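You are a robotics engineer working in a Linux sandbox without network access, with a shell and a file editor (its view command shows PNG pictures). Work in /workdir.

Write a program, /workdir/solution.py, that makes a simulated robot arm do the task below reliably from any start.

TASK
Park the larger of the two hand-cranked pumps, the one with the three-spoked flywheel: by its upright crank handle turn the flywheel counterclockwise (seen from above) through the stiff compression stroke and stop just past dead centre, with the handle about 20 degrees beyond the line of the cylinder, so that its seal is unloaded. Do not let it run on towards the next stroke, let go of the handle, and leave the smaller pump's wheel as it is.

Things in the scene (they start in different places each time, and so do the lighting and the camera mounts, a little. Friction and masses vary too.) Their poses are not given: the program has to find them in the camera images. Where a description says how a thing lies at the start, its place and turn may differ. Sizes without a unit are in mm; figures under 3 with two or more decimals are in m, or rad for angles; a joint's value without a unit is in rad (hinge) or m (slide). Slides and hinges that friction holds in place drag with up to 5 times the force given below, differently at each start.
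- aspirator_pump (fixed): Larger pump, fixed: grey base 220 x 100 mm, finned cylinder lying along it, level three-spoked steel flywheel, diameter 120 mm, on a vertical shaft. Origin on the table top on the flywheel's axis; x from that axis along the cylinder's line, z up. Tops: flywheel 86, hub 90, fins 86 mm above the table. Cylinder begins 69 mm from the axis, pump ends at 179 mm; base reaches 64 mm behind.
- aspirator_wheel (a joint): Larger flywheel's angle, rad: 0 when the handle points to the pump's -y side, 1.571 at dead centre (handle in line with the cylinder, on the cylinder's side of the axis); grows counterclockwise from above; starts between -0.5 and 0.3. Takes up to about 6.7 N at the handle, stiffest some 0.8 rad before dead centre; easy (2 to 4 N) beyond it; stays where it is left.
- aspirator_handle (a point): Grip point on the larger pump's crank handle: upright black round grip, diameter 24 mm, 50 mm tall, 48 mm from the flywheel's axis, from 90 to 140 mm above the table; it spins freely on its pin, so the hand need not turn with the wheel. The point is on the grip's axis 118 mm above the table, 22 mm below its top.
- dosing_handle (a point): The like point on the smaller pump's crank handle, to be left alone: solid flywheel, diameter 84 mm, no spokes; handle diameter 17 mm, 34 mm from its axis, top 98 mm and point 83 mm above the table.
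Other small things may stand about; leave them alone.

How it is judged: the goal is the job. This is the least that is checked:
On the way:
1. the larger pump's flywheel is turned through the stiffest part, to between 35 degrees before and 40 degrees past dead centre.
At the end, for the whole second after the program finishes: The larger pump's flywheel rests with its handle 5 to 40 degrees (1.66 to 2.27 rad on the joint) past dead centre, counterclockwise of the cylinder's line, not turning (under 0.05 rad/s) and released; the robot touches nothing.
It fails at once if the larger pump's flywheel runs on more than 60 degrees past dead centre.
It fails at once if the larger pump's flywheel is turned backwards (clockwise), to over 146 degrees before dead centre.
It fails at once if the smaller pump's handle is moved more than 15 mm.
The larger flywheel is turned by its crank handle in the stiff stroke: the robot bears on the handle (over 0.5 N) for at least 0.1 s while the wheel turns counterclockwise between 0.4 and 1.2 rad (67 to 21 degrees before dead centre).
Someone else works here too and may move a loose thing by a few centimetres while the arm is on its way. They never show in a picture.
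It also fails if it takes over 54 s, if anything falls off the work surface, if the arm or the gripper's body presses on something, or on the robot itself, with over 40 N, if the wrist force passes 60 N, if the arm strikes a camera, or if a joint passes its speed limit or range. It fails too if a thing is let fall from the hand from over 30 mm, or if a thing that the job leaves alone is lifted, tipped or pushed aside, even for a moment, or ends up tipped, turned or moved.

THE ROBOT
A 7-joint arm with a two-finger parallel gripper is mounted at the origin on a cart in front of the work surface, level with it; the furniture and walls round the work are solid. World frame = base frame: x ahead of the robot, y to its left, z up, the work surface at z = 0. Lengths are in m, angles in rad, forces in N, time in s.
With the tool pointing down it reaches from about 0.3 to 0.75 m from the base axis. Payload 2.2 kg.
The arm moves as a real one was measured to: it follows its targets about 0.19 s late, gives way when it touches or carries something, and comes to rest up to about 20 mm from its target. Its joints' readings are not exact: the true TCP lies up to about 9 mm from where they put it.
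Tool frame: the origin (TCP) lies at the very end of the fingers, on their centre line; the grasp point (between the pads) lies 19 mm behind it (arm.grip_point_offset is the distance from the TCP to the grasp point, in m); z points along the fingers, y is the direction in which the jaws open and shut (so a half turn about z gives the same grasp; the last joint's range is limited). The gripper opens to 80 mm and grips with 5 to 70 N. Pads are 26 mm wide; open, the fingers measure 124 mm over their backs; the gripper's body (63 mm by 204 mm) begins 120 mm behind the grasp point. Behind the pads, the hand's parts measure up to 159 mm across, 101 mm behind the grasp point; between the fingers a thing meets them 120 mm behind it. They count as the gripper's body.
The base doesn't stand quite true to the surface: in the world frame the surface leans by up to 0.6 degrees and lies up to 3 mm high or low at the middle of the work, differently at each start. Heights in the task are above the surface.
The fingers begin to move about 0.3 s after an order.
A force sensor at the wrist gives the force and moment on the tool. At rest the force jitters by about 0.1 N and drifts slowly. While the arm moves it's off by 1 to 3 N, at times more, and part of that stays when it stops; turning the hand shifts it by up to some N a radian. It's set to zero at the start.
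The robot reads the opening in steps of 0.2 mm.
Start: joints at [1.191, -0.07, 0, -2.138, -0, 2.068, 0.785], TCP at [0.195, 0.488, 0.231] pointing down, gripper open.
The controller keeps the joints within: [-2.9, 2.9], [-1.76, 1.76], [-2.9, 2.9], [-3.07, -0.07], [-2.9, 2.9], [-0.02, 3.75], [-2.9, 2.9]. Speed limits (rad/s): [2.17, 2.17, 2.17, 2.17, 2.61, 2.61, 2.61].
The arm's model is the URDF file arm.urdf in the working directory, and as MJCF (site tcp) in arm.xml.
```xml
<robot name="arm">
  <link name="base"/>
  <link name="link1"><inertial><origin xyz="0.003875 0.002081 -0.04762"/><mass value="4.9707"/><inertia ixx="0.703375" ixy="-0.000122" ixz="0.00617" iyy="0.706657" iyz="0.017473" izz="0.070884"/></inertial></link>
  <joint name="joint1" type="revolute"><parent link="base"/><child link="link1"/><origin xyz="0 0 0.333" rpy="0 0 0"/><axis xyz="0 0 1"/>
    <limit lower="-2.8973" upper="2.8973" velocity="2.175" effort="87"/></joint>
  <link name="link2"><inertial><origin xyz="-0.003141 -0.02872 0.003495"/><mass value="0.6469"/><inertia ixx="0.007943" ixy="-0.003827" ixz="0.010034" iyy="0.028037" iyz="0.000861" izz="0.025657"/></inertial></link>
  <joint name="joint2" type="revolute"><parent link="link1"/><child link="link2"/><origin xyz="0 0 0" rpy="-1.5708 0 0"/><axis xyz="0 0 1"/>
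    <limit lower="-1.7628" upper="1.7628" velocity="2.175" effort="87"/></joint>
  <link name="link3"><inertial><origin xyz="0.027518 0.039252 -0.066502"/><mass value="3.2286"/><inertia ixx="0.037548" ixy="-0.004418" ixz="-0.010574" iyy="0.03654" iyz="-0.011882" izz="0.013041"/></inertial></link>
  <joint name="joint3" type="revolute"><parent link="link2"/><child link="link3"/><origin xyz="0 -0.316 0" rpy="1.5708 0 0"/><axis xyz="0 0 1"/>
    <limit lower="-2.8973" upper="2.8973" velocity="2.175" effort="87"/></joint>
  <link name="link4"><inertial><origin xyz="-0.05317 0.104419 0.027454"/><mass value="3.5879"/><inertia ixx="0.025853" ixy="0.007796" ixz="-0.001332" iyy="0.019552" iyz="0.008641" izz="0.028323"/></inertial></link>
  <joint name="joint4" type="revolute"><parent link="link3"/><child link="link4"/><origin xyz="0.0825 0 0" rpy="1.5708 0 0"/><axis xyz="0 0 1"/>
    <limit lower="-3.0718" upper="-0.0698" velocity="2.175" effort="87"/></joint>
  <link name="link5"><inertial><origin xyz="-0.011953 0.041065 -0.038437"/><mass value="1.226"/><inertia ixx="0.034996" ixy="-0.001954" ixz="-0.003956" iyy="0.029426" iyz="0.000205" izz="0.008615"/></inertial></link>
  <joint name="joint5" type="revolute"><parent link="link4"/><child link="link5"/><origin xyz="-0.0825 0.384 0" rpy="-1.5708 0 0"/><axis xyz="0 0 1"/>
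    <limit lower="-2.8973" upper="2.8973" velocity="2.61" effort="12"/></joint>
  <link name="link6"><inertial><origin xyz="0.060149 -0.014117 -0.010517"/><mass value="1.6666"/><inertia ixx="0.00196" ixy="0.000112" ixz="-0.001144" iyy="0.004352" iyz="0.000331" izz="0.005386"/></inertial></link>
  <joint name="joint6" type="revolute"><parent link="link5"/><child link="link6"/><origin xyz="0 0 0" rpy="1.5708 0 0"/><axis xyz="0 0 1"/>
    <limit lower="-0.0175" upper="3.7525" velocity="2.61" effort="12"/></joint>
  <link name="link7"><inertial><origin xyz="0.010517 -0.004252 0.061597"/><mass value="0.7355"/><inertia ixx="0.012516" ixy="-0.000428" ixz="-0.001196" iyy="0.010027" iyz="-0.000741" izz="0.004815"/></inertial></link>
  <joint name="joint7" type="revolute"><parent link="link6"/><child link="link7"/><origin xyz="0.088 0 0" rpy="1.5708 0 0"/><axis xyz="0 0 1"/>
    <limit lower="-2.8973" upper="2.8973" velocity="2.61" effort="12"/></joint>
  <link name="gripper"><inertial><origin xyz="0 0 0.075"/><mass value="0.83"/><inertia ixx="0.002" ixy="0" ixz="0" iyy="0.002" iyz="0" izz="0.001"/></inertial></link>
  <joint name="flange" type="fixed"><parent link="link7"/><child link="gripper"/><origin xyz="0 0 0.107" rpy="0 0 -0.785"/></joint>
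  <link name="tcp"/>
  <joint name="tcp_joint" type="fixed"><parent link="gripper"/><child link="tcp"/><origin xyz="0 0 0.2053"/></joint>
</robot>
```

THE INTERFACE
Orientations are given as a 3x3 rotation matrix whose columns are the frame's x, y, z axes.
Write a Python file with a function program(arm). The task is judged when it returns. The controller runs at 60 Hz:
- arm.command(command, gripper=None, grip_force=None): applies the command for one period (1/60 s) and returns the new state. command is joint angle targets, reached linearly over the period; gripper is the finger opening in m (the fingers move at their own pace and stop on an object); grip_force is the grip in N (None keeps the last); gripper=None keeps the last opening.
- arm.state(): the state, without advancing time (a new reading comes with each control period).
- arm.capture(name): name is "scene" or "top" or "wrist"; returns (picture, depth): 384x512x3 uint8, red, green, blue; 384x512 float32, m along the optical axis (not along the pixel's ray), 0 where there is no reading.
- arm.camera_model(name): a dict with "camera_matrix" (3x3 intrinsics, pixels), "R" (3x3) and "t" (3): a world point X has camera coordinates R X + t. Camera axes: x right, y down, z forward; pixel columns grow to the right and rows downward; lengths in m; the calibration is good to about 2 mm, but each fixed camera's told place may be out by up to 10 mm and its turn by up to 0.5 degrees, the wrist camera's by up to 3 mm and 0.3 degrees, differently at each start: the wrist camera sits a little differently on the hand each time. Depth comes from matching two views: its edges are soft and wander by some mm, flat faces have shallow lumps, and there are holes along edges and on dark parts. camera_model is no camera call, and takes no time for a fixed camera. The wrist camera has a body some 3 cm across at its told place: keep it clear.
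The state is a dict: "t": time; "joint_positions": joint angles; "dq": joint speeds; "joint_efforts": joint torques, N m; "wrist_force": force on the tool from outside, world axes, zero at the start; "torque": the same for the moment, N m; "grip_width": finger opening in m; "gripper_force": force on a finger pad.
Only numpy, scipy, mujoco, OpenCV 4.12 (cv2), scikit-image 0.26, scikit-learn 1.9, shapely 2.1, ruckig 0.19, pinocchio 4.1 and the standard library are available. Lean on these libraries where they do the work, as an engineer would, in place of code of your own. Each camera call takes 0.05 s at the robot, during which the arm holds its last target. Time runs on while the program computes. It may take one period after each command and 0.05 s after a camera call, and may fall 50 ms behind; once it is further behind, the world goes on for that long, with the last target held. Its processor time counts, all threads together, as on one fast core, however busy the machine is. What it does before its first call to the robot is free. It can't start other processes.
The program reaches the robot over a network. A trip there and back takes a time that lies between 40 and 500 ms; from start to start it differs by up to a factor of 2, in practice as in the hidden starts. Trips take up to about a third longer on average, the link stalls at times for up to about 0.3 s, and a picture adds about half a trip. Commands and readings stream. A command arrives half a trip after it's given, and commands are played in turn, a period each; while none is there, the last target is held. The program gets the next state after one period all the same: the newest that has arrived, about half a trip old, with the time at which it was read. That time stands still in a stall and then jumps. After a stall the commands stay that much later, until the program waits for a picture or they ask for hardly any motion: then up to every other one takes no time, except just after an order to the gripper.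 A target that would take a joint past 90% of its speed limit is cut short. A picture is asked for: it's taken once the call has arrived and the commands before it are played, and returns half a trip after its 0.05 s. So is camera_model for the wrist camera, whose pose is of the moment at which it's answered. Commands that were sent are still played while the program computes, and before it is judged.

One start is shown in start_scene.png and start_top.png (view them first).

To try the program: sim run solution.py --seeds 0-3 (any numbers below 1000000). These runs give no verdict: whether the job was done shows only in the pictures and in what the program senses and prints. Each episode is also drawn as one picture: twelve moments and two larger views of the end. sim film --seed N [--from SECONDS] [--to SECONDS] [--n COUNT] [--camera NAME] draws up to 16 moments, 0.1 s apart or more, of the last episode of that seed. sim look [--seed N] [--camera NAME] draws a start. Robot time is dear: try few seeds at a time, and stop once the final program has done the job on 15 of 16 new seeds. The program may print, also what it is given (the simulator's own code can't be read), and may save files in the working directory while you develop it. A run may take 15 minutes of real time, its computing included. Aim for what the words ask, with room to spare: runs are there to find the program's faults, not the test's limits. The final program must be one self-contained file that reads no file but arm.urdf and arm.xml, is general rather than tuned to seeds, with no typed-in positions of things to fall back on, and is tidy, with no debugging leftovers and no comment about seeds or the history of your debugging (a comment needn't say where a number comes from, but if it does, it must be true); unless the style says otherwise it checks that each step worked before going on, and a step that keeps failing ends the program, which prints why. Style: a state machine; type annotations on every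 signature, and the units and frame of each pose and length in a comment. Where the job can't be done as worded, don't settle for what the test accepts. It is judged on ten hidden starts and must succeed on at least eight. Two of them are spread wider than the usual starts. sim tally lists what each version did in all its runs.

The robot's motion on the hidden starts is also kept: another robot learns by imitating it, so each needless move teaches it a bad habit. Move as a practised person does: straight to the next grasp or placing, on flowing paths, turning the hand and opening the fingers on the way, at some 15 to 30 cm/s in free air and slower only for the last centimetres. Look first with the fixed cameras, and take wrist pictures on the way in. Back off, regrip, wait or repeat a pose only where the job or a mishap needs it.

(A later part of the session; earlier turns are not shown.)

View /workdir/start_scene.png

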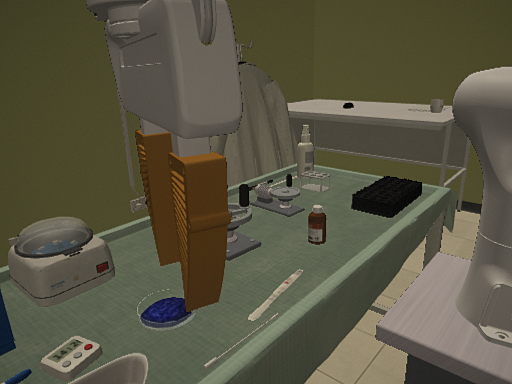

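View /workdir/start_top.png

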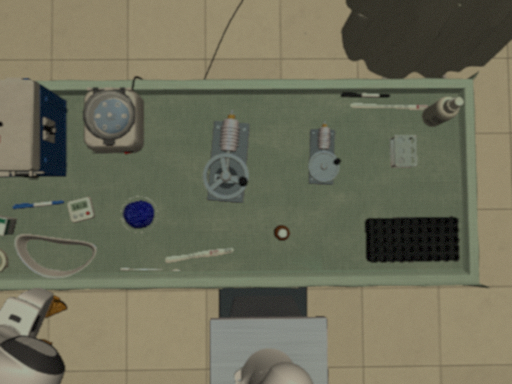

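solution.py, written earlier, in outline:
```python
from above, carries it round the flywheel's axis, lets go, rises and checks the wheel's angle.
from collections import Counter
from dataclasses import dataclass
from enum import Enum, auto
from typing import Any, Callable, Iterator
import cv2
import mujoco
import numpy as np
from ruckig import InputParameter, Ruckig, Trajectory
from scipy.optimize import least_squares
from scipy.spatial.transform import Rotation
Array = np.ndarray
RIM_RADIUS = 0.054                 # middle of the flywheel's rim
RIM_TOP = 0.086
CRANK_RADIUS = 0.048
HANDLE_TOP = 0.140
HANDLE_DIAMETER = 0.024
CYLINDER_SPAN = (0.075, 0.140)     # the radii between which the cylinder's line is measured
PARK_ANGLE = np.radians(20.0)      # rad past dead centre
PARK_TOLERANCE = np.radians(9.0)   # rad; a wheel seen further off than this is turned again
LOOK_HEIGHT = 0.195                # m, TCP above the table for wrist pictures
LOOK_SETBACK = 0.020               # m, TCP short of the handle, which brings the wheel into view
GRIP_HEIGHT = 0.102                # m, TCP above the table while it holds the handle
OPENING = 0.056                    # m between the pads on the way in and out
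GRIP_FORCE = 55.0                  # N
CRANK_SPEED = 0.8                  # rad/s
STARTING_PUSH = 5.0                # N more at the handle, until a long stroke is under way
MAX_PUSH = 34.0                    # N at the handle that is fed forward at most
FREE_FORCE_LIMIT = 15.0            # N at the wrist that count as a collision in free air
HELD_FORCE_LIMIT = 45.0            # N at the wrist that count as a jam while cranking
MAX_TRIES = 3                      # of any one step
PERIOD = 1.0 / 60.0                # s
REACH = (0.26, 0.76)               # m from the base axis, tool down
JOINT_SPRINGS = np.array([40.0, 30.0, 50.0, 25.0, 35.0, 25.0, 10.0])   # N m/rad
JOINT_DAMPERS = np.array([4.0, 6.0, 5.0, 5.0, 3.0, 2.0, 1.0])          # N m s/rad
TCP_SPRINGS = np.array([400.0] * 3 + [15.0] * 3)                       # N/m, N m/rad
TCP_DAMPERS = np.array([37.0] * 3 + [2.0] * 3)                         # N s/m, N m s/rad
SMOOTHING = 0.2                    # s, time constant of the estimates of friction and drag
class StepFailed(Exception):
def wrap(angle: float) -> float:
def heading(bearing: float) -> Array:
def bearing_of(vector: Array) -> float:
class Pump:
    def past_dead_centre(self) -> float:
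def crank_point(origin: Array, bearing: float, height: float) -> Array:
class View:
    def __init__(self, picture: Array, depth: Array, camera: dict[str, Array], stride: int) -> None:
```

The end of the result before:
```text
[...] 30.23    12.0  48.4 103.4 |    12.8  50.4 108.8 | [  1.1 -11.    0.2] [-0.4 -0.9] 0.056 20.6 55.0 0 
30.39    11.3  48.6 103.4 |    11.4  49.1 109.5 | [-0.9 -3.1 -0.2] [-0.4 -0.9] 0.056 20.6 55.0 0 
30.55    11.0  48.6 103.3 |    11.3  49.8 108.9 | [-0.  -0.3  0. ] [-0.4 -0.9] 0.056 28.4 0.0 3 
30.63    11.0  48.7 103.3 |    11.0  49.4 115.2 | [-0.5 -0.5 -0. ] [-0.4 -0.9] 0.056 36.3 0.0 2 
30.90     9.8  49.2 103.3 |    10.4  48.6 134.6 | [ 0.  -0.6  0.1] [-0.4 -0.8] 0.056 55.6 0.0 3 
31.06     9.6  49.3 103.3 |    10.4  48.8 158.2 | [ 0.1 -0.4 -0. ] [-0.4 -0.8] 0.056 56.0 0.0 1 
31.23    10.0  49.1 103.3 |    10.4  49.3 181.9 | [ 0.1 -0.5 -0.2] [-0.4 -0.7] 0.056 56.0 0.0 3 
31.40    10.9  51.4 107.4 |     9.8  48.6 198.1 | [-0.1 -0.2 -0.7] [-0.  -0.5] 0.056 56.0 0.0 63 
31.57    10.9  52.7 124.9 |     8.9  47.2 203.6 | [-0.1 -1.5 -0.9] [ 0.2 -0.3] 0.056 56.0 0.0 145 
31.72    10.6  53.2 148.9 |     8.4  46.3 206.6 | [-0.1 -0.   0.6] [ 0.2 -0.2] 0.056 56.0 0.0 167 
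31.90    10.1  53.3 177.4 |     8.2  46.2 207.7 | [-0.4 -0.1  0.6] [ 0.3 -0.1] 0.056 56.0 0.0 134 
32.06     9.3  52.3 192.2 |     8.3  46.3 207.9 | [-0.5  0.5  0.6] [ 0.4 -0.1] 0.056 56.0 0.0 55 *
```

```bash
cd /workdir; cat > res.py <<'E'
import os;os.environ['OMP_NUM_THREADS']='1'
import pickle,sys,numpy as np
import solution as S
np.set_printoptions(precision=2,suppress=True,linewidth=200)
M=S.ArmModel()
for f in sys.argv[1:]:
    L,C=pickle.load(open(f,'rb'));print(f,'t after top',C[0][4]['t'])
    Q=np.array([l[0] for l in L]);rows=[]
    for i in range(40,min(len(L),900)):
        s=L[i][2];q=s['joint_positions'];J=M.jacobians(q)[0]
        K=np.diag(S.JOINT_SPRINGS)+J.T@np.diag(S.TCP_SPRINGS)@J;D=np.diag(S.JOINT_DAMPERS)+J.T@np.diag(S.TCP_DAMPERS)@J
        g=M.own_weight(q);rows.append((i,s,K,D,g,J))
    for a in range(0,len(rows)-40,40):
        best=min(((np.std([r[1]['joint_efforts']-r[4]-r[2]@(Q[r[0]-d]-r[1]['joint_positions'])+r[3]@r[1]['dq'] for r in rows[a:a+40]],axis=0).sum(),d) for d in range(6,40)))
        d=best[1];R=np.mean([r[1]['joint_efforts']-r[4]-r[2]@(Q[r[0]-d]-r[1]['joint_positions'])+r[3]@r[1]['dq'] for r in rows[a:a+40]],axis=0)
        r=rows[a+20];print(r[0],round(r[1]['t'],1),'d',d,round(best[0],2),R,'eff',r[1]['joint_efforts'],'F',np.linalg.norm(r[1]['wrist_force']).round(1))
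E
python res.py $(grep -o 'data/run.*pkl' out.txt)
```

```text
data/run_1799217665218619026.pkl t after top 0.4167
60 1.4 d 16 2.99 [-0.03 -0.99 -0.71  0.71  0.21  0.7  -0.08] eff [ -0.92 -23.06  -0.93  22.26   1.21   3.23  -0.48] F 3.0
100 2.1 d 16 0.88 [ 1.56 -0.4  -0.18  0.47  0.58  0.42 -0.03] eff [ -0.94 -12.85  -1.09  22.64   1.41   2.64  -0.48] F 0.6
140 2.8 d 20 1.93 [-2.87  1.13 -1.78  0.2  -0.95 -0.19 -0.22] eff [-0.5  -9.38 -0.58 24.71  1.39  3.2  -0.44] F 2.6
180 3.4 d 18 1.68 [-0.31  0.94 -0.61 -1.15 -0.24 -1.07 -0.09] eff [ -0.24 -20.4    0.53  23.69   1.29   3.17  -0.44] F 2.1
220 4.4 d 17 0.82 [-0.35  0.79 -0.31 -1.03 -0.21 -0.87 -0.09] eff [ -0.61 -26.5    0.84  23.85   1.15   3.16  -0.44] F 0.3
260 5.1 d 18 0.96 [-0.32  1.09 -0.35 -1.29 -0.26 -0.56 -0.08] eff [  0.09 -28.66   0.83  22.22   1.23   3.21  -0.25] F 0.4
300 5.8 d 17 0.34 [-0.25  0.12 -0.28 -0.62 -0.31 -0.28 -0.08] eff [  1.04 -31.95   0.94  20.52   1.05   3.3    0.04] F 0.6
340 6.4 d 17 0.59 [-0.05 -0.03 -0.08 -0.5  -0.23 -0.12 -0.08] eff [  1.03 -32.3    0.19  20.02   0.95   3.26   0.43] F 0.4
380 7.1 d 17 1.4 [ 0.07  0.33  0.01 -1.1  -0.52 -0.55 -0.08] eff [  2.71 -33.67   1.3   21.26   0.75   3.61   0.46] F 3.4
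420 7.8 d 22 1.45 [ 0.72  1.56  0.39 -1.55 -1.42 -1.64 -0.04] eff [  7.57 -33.1    6.22  25.47   1.45   4.     0.46] F 13.8
460 8.4 d 17 1.83 [-0.79  0.43 -1.1  -0.3  -2.14 -0.52 -0.08] eff [  8.54 -33.55   7.93  23.02   1.72   2.1    0.43] F 14.6
500 9.1 d 16 1.77 [-0.97 -1.05 -1.34  1.91 -2.4   1.17 -0.08] eff [  9.43 -33.47   9.18  19.88   1.91   0.83   0.43] F 16.7
540 9.8 d 17 1.36 [-0.71 -2.58 -0.93  3.4  -1.76  2.73 -0.07] eff [  6.27 -34.35   6.57  16.27   1.82   0.3    0.41] F 16.0
580 10.4 d 20 0.44 [-0.6  -2.56 -0.66  3.29 -0.82  2.73 -0.07] eff [  2.69 -31.02   2.75  15.6    1.51   0.36   0.31] F 12.9
620 11.1 d 16 0.25 [-0.52 -2.37 -0.55  3.08 -0.59  2.53 -0.07] eff [  1.7  -30.84   1.72  15.72   1.58   0.55   0.17] F 12.5
660 11.8 d 17 0.19 [-0.55 -2.27 -0.56  2.97 -0.34  2.45 -0.08] eff [  0.69 -30.8    0.79  15.94   1.45   0.63  -0.14] F 12.1
700 12.4 d 17 0.14 [-0.58 -2.17 -0.59  2.86 -0.24  2.34 -0.08] eff [  0.38 -30.53   0.5   16.08   1.39   0.68  -0.5 ] F 11.8
740 13.1 d 6 0.11 [-0.6  -2.17 -0.6   2.72 -0.2   2.21 -0.06] eff [  0.27 -30.17   0.37  16.27   1.37   0.72  -0.5 ] F 11.7
780 13.8 d 9 0.08 [-0.58 -2.11 -0.59  2.75 -0.21  2.18 -0.08] eff [  0.34 -29.45   0.42  16.29   1.34   0.67  -0.5 ] F 11.9
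820 14.4 d 21 0.12 [-0.54 -1.82 -0.54  2.82 -0.23  2.09 -0.08] eff [  0.45 -28.69   0.5   16.41   1.29   0.53  -0.5 ] F 11.3
860 15.1 d 17 3.28 [-0.45 -0.68 -0.45  1.34 -0.08  0.85 -0.08] eff [ -0.45 -27.07  -0.31  19.58   1.18   1.32  -0.47] F 4.3
data/run_1799217706779261785.pkl t after top 0.4583
60 1.5 d 18 2.1 [ 0.12 -1.22 -0.5   0.4   0.15  0.52 -0.11] eff [ -0.78 -25.3   -0.78  22.2    1.26   3.22   0.4 ] F 2.5
100 2.1 d 19 2.02 [-0.8  -0.39 -1.18 -0.65 -0.13 -0.29  0.14] eff [ -0.76 -17.71  -0.8   22.36   1.27   3.31   0.41] F 0.9
140 2.8 d 18 1.55 [ 0.39  0.57 -0.29 -1.41 -0.05 -1.13 -0.09] eff [  0.   -16.49   0.13  24.26   1.09   3.34   0.41] F 3.2
180 3.9 d 18 1.0 [-0.35  0.59 -0.28 -1.03 -0.15 -0.85 -0.09] eff [ -0.9  -21.67   0.37  23.77   1.     3.02   0.45] F 0.5
220 4.5 d 20 1.35 [-0.47  0.72 -0.47 -1.34 -0.09 -0.45 -0.11] eff [ -0.66 -23.1    0.58  20.75   0.66   3.27  -0.47] F 0.2
260 5.2 d 20 0.31 [-0.46  0.12 -0.46 -0.98 -0.03 -0.42 -0.08] eff [ -0.91 -25.82   0.32  19.96   0.79   3.34  -0.46] F 0.8
300 5.9 d 24 1.25 [-0.37 -0.17 -0.42 -0.46  0.14 -0.13 -0.07] eff [ -1.53 -24.93  -0.96  18.78   0.58   2.45  -0.4 ] F 6.3
340 6.5 d 19 1.6 [-0.46  0.27 -0.53 -0.69  0.4  -0.5  -0.08] eff [ -2.43 -25.94  -2.71  21.27   0.83   2.89  -0.27] F 3.7
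380 7.2 d 38 2.73 [-0.79  2.02 -0.94  1.32  0.75 -1.35 -0.17] eff [ -3.72 -26.44  -4.07  26.15   0.52   4.61  -0.45] F 13.8
420 7.9 d 19 1.21 [-0.52  3.77 -0.53 -6.11 -0.37 -4.66 -0.08] eff [  1.23 -30.2    1.27  29.33   0.72   6.24  -0.41] F 19.9
460 8.6 d 36 1.73 [ 2.86  3.27  2.3  -3.53 -1.4  -3.65  0.22] eff [  7.05 -31.79   7.09  28.23   1.79   5.35   0.55] F 19.6
500 9.2 d 18 1.37 [-1.58  1.42 -1.89 -2.58 -2.68 -2.13 -0.08] eff [  9.73 -33.19   9.91  24.06   2.32   3.86   0.5 ] F 18.4
540 9.8 d 20 0.26 [-1.49  1.01 -1.88 -2.11 -2.43 -1.68 -0.07] eff [  8.48 -32.96   8.81  22.57   2.25   4.08   0.5 ] F 15.7
580 10.5 d 19 0.42 [-1.66  0.82 -2.05 -1.95 -2.36 -1.45 -0.07] eff [  7.65 -33.21   8.15  21.38   2.49   4.36   0.5 ] F 15.5
620 11.2 d 21 0.53 [-1.95  0.48 -2.3  -1.67 -2.24 -1.04 -0.07] eff [  6.91 -34.52   7.57  21.23   2.9    4.09   0.49] F 15.4
660 11.9 d 26 0.28 [-2.17  0.23 -2.45 -1.51 -1.95 -0.86 -0.07] eff [  5.68 -34.91   6.44  21.23   3.     3.96   0.36] F 13.1
700 12.5 d 6 0.19 [-1.53  0.06 -1.77 -1.21 -1.58 -0.62  0.03] eff [  4.72 -34.84   5.48  21.04   2.8    3.83   0.12] F 11.4
740 13.2 d 8 0.18 [-1.62  0.04 -1.82 -1.14 -1.39 -0.55  0.03] eff [  3.97 -34.72   4.71  20.86   2.6    3.74  -0.18] F 9.7
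780 13.9 d 25 2.3 [-1.65 -0.09 -1.78 -0.95 -0.96 -0.35 -0.09] eff [  3.4  -34.68   4.1   20.76   2.47   3.68  -0.45] F 8.9
820 14.6 d 22 0.55 [-0.96 -0.34 -0.97 -0.47 -0.14  0.02 -0.08] eff [ -0.59 -33.95   0.24  20.11   1.25   3.16  -0.45] F 0.3
860 15.2 d 22 0.98 [-0.88 -0.16 -0.87  0.08 -0.14  0.33 -0.09] eff [ -0.77 -32.21   0.02  23.38   1.32   1.74  -0.45] F 2.0
data/run_1799217710968548748.pkl t after top 0.5667
60 1.6 d 22 2.45 [ 0.42 -1.39 -0.09  0.55  0.26  0.68 -0.1 ] eff [ -1.22 -26.99  -1.15  22.14   1.1    3.18   0.44] F 1.0
100 2.2 d 23 1.54 [-0.44 -0.68 -0.79 -0.45  0.   -0.12  0.03] eff [ -0.68 -14.84  -0.61  22.55   0.92   3.07  -0.06] F 1.1
140 2.9 d 25 1.79 [-2.98  0.62 -1.97 -0.38 -0.65 -0.45  0.22] eff [ -0.46 -10.9   -0.39  24.01   0.82   3.24  -0.45] F 1.3
180 3.6 d 23 2.6 [-0.08  0.64 -0.63 -1.58 -0.01 -1.32 -0.03] eff [ -0.77 -20.26  -0.32  23.55   0.95   3.17  -0.22] F 2.2
220 4.7 d 23 1.0 [-0.58  0.31 -0.54 -1.01 -0.29 -0.81 -0.  ] eff [ -0.8  -29.38   0.62  23.81   1.19   2.94   0.45] F 0.3
260 5.4 d 23 0.92 [-0.54  0.7  -0.54 -1.31 -0.25 -0.82 -0.08] eff [ -0.77 -29.35   0.59  23.16   1.16   3.23   0.45] F 0.7
300 6.1 d 22 0.31 [-0.61 -0.28 -0.63 -0.7  -0.25 -0.32 -0.08] eff [ -0.59 -35.14   0.8   20.93   1.1    3.26   0.45] F 0.9
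340 6.7 d 22 0.73 [-0.48 -0.26 -0.48 -0.71 -0.14 -0.2  -0.08] eff [ -0.47 -35.09   0.81  20.08   1.     3.22   0.46] F 0.1
380 7.4 d 26 1.03 [-0.29 -0.41 -0.26 -0.74  0.14 -0.15 -0.08] eff [ -1.3  -36.32  -0.85  20.24   0.82   3.27   0.44] F 2.2
420 8.1 d 33 1.64 [-0.44  0.71 -0.39 -1.07  0.44 -0.96 -0.1 ] eff [ -2.62 -36.65  -2.64  23.32   0.7    4.15   0.38] F 4.2
460 8.7 d 28 3.55 [-0.13  3.45 -0.11 -4.75  0.23 -4.15 -0.09] eff [ -1.64 -35.94  -1.96  29.19   1.1    6.01   0.28] F 16.9
500 9.4 d 30 2.86 [ 0.02  3.98 -0.75 -6.08 -1.93 -5.22 -0.06] eff [  8.22 -39.48   7.34  30.89   2.39   6.81   0.49] F 24.6
540 10.1 d 39 2.22 [ 0.75  3.07 -1.1  -4.96 -3.33 -4.43  0.14] eff [ 14.4  -40.69  13.61  28.46   3.71   5.3    0.53] F 26.5
580 10.7 d 19 1.98 [-4.33  0.41 -6.16 -1.05 -5.67 -1.52 -0.1 ] eff [ 19.11 -40.97  18.36  23.88   4.89   3.55   0.55] F 31.0
620 11.4 d 20 1.38 [-3.91 -0.72 -5.75  0.44 -5.09 -0.22 -0.07] eff [ 16.58 -40.02  16.53  20.58   4.77   2.25   0.51] F 26.6
660 12.1 d 25 0.33 [-3.99 -1.07 -5.54  0.8  -4.28  0.4  -0.06] eff [ 12.96 -40.02  14.31  19.7    4.55   2.08   0.39] F 22.7
700 12.7 d 21 0.33 [-3.88 -1.15 -5.45  0.88 -3.95  0.55 -0.04] eff [ 11.2  -40.19  13.6   19.21   4.41   2.2    0.17] F 20.6
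740 13.4 d 18 0.28 [-3.81 -1.04 -5.14  0.85 -3.63  0.69 -0.02] eff [ 10.28 -41.06  12.73  18.93   4.24   2.38  -0.11] F 18.8
780 14.1 d 26 0.31 [-3.91 -1.53 -5.1   1.05 -3.41  0.91 -0.08] eff [  9.5  -42.28  11.93  19.36   4.     2.22  -0.43] F 17.8
820 14.7 d 22 0.16 [-3.72 -1.49 -4.82  1.02 -3.17  0.93 -0.06] eff [  8.84 -42.49  11.19  19.47   3.85   2.24  -0.44] F 16.8
860 15.4 d 21 4.31 [-3.04 -1.26 -3.83  0.77 -2.33  0.78 -0.08] eff [  8.29 -42.47  10.58  19.5    3.72   2.27  -0.43] F 16.1
data/run_1799217664101248154.pkl t after top 0.4417
60 1.5 d 19 2.61 [-1.55 -0.9  -1.71 -0.14 -0.19  0.27  0.18] eff [ -0.92 -26.1   -0.9   22.28   1.37   3.24   0.41] F 4.1
100 2.1 d 19 1.52 [-1.83  0.13 -1.81 -0.56 -0.4  -0.29  0.25] eff [ -0.74 -20.72  -0.63  22.3    1.37   3.3    0.42] F 2.5
140 2.8 d 18 1.66 [ 0.05  0.81 -0.15 -1.12 -0.25 -1.   -0.07] eff [  0.35 -21.72   1.14  24.05   1.03   3.28   0.42] F 0.6
180 3.8 d 25 2.53 [-0.74  1.67 -0.45 -0.49 -0.17 -0.63 -0.11] eff [ -1.   -22.4    0.38  23.73   1.1    2.5    0.3 ] F 1.1
220 4.5 d 30 3.02 [-0.57  1.4  -0.45 -1.24 -0.18 -0.18 -0.15] eff [ -1.04 -26.55   0.44  21.19   0.65   3.21  -0.47] F 1.0
260 5.2 d 28 0.24 [-0.33  0.04 -0.33 -0.6  -0.04 -0.27 -0.08] eff [ -0.72 -30.79   0.62  20.27   0.73   3.28  -0.46] F 1.0
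300 5.8 d 28 0.96 [-0.3  -0.15 -0.29 -0.45  0.06 -0.03 -0.08] eff [ -0.69 -31.64   0.45  19.88   0.8    3.3   -0.46] F 0.7
340 6.5 d 29 0.97 [-0.27 -0.15 -0.26 -0.52  0.22 -0.04 -0.08] eff [ -1.36 -32.47  -1.02  20.09   0.82   3.1   -0.32] F 4.8
380 7.2 d 39 1.49 [-0.35  1.14 -0.41 -0.21  0.38 -0.81 -0.08] eff [ -2.   -31.84  -2.04  23.75   0.9    3.8   -0.3 ] F 4.7
420 7.8 d 30 3.23 [-0.31  3.79 -0.38 -5.14 -0.19 -4.33 -0.07] eff [  0.02 -31.94  -0.54  29.47   1.26   6.16  -0.22] F 17.1
460 8.5 d 34 2.96 [ 0.22  3.88 -0.5  -5.39 -2.3  -4.71 -0.03] eff [ 10.02 -35.73   8.98  30.22   2.91   6.34   0.41] F 25.6
500 9.2 d 26 2.67 [-2.61  1.86 -3.48 -2.96 -4.09 -2.63 -0.11] eff [ 15.1  -37.22  14.24  25.91   3.82   4.48   0.62] F 26.3
540 9.8 d 26 0.88 [-2.49  0.41 -3.41 -0.8  -3.46 -0.95 -0.08] eff [ 11.18 -37.36  11.41  22.46   3.7    3.01   0.56] F 19.7
580 10.5 d 32 0.37 [-2.87  0.26 -3.59 -0.8  -2.88 -0.65 -0.07] eff [  8.85 -37.37  10.06  21.76   3.78   3.23   0.41] F 17.6
620 11.2 d 25 0.43 [-2.4   0.02 -3.19 -0.47 -2.51 -0.35 -0.05] eff [  6.97 -37.43   9.16  20.76   3.38   3.33   0.04] F 13.6
660 11.8 d 28 0.59 [-2.41 -0.26 -3.02 -0.31 -2.16 -0.05 -0.07] eff [  5.83 -38.43   7.97  20.55   3.1    3.29  -0.33] F 11.5
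700 12.5 d 30 0.33 [-2.28 -0.48 -2.77 -0.08 -1.83  0.18 -0.09] eff [  4.66 -39.39   6.76  20.78   2.83   3.08  -0.43] F 10.3
740 13.2 d 30 0.18 [-2.16 -0.49 -2.57 -0.06 -1.54  0.23 -0.08] eff [  3.57 -39.35   5.58  20.72   2.57   3.04  -0.42] F 8.8
780 13.8 d 16 1.99 [-1.42 -0.37 -1.63 -0.11 -0.82  0.19 -0.08] eff [  2.54 -39.39   4.46  20.72   2.31   3.03  -0.43] F 7.2
820 14.5 d 16 0.77 [-0.89  0.02 -0.92 -0.25 -0.19  0.16 -0.08] eff [ -0.63 -37.48   0.75  20.64   1.36   3.    -0.45] F 0.7
```

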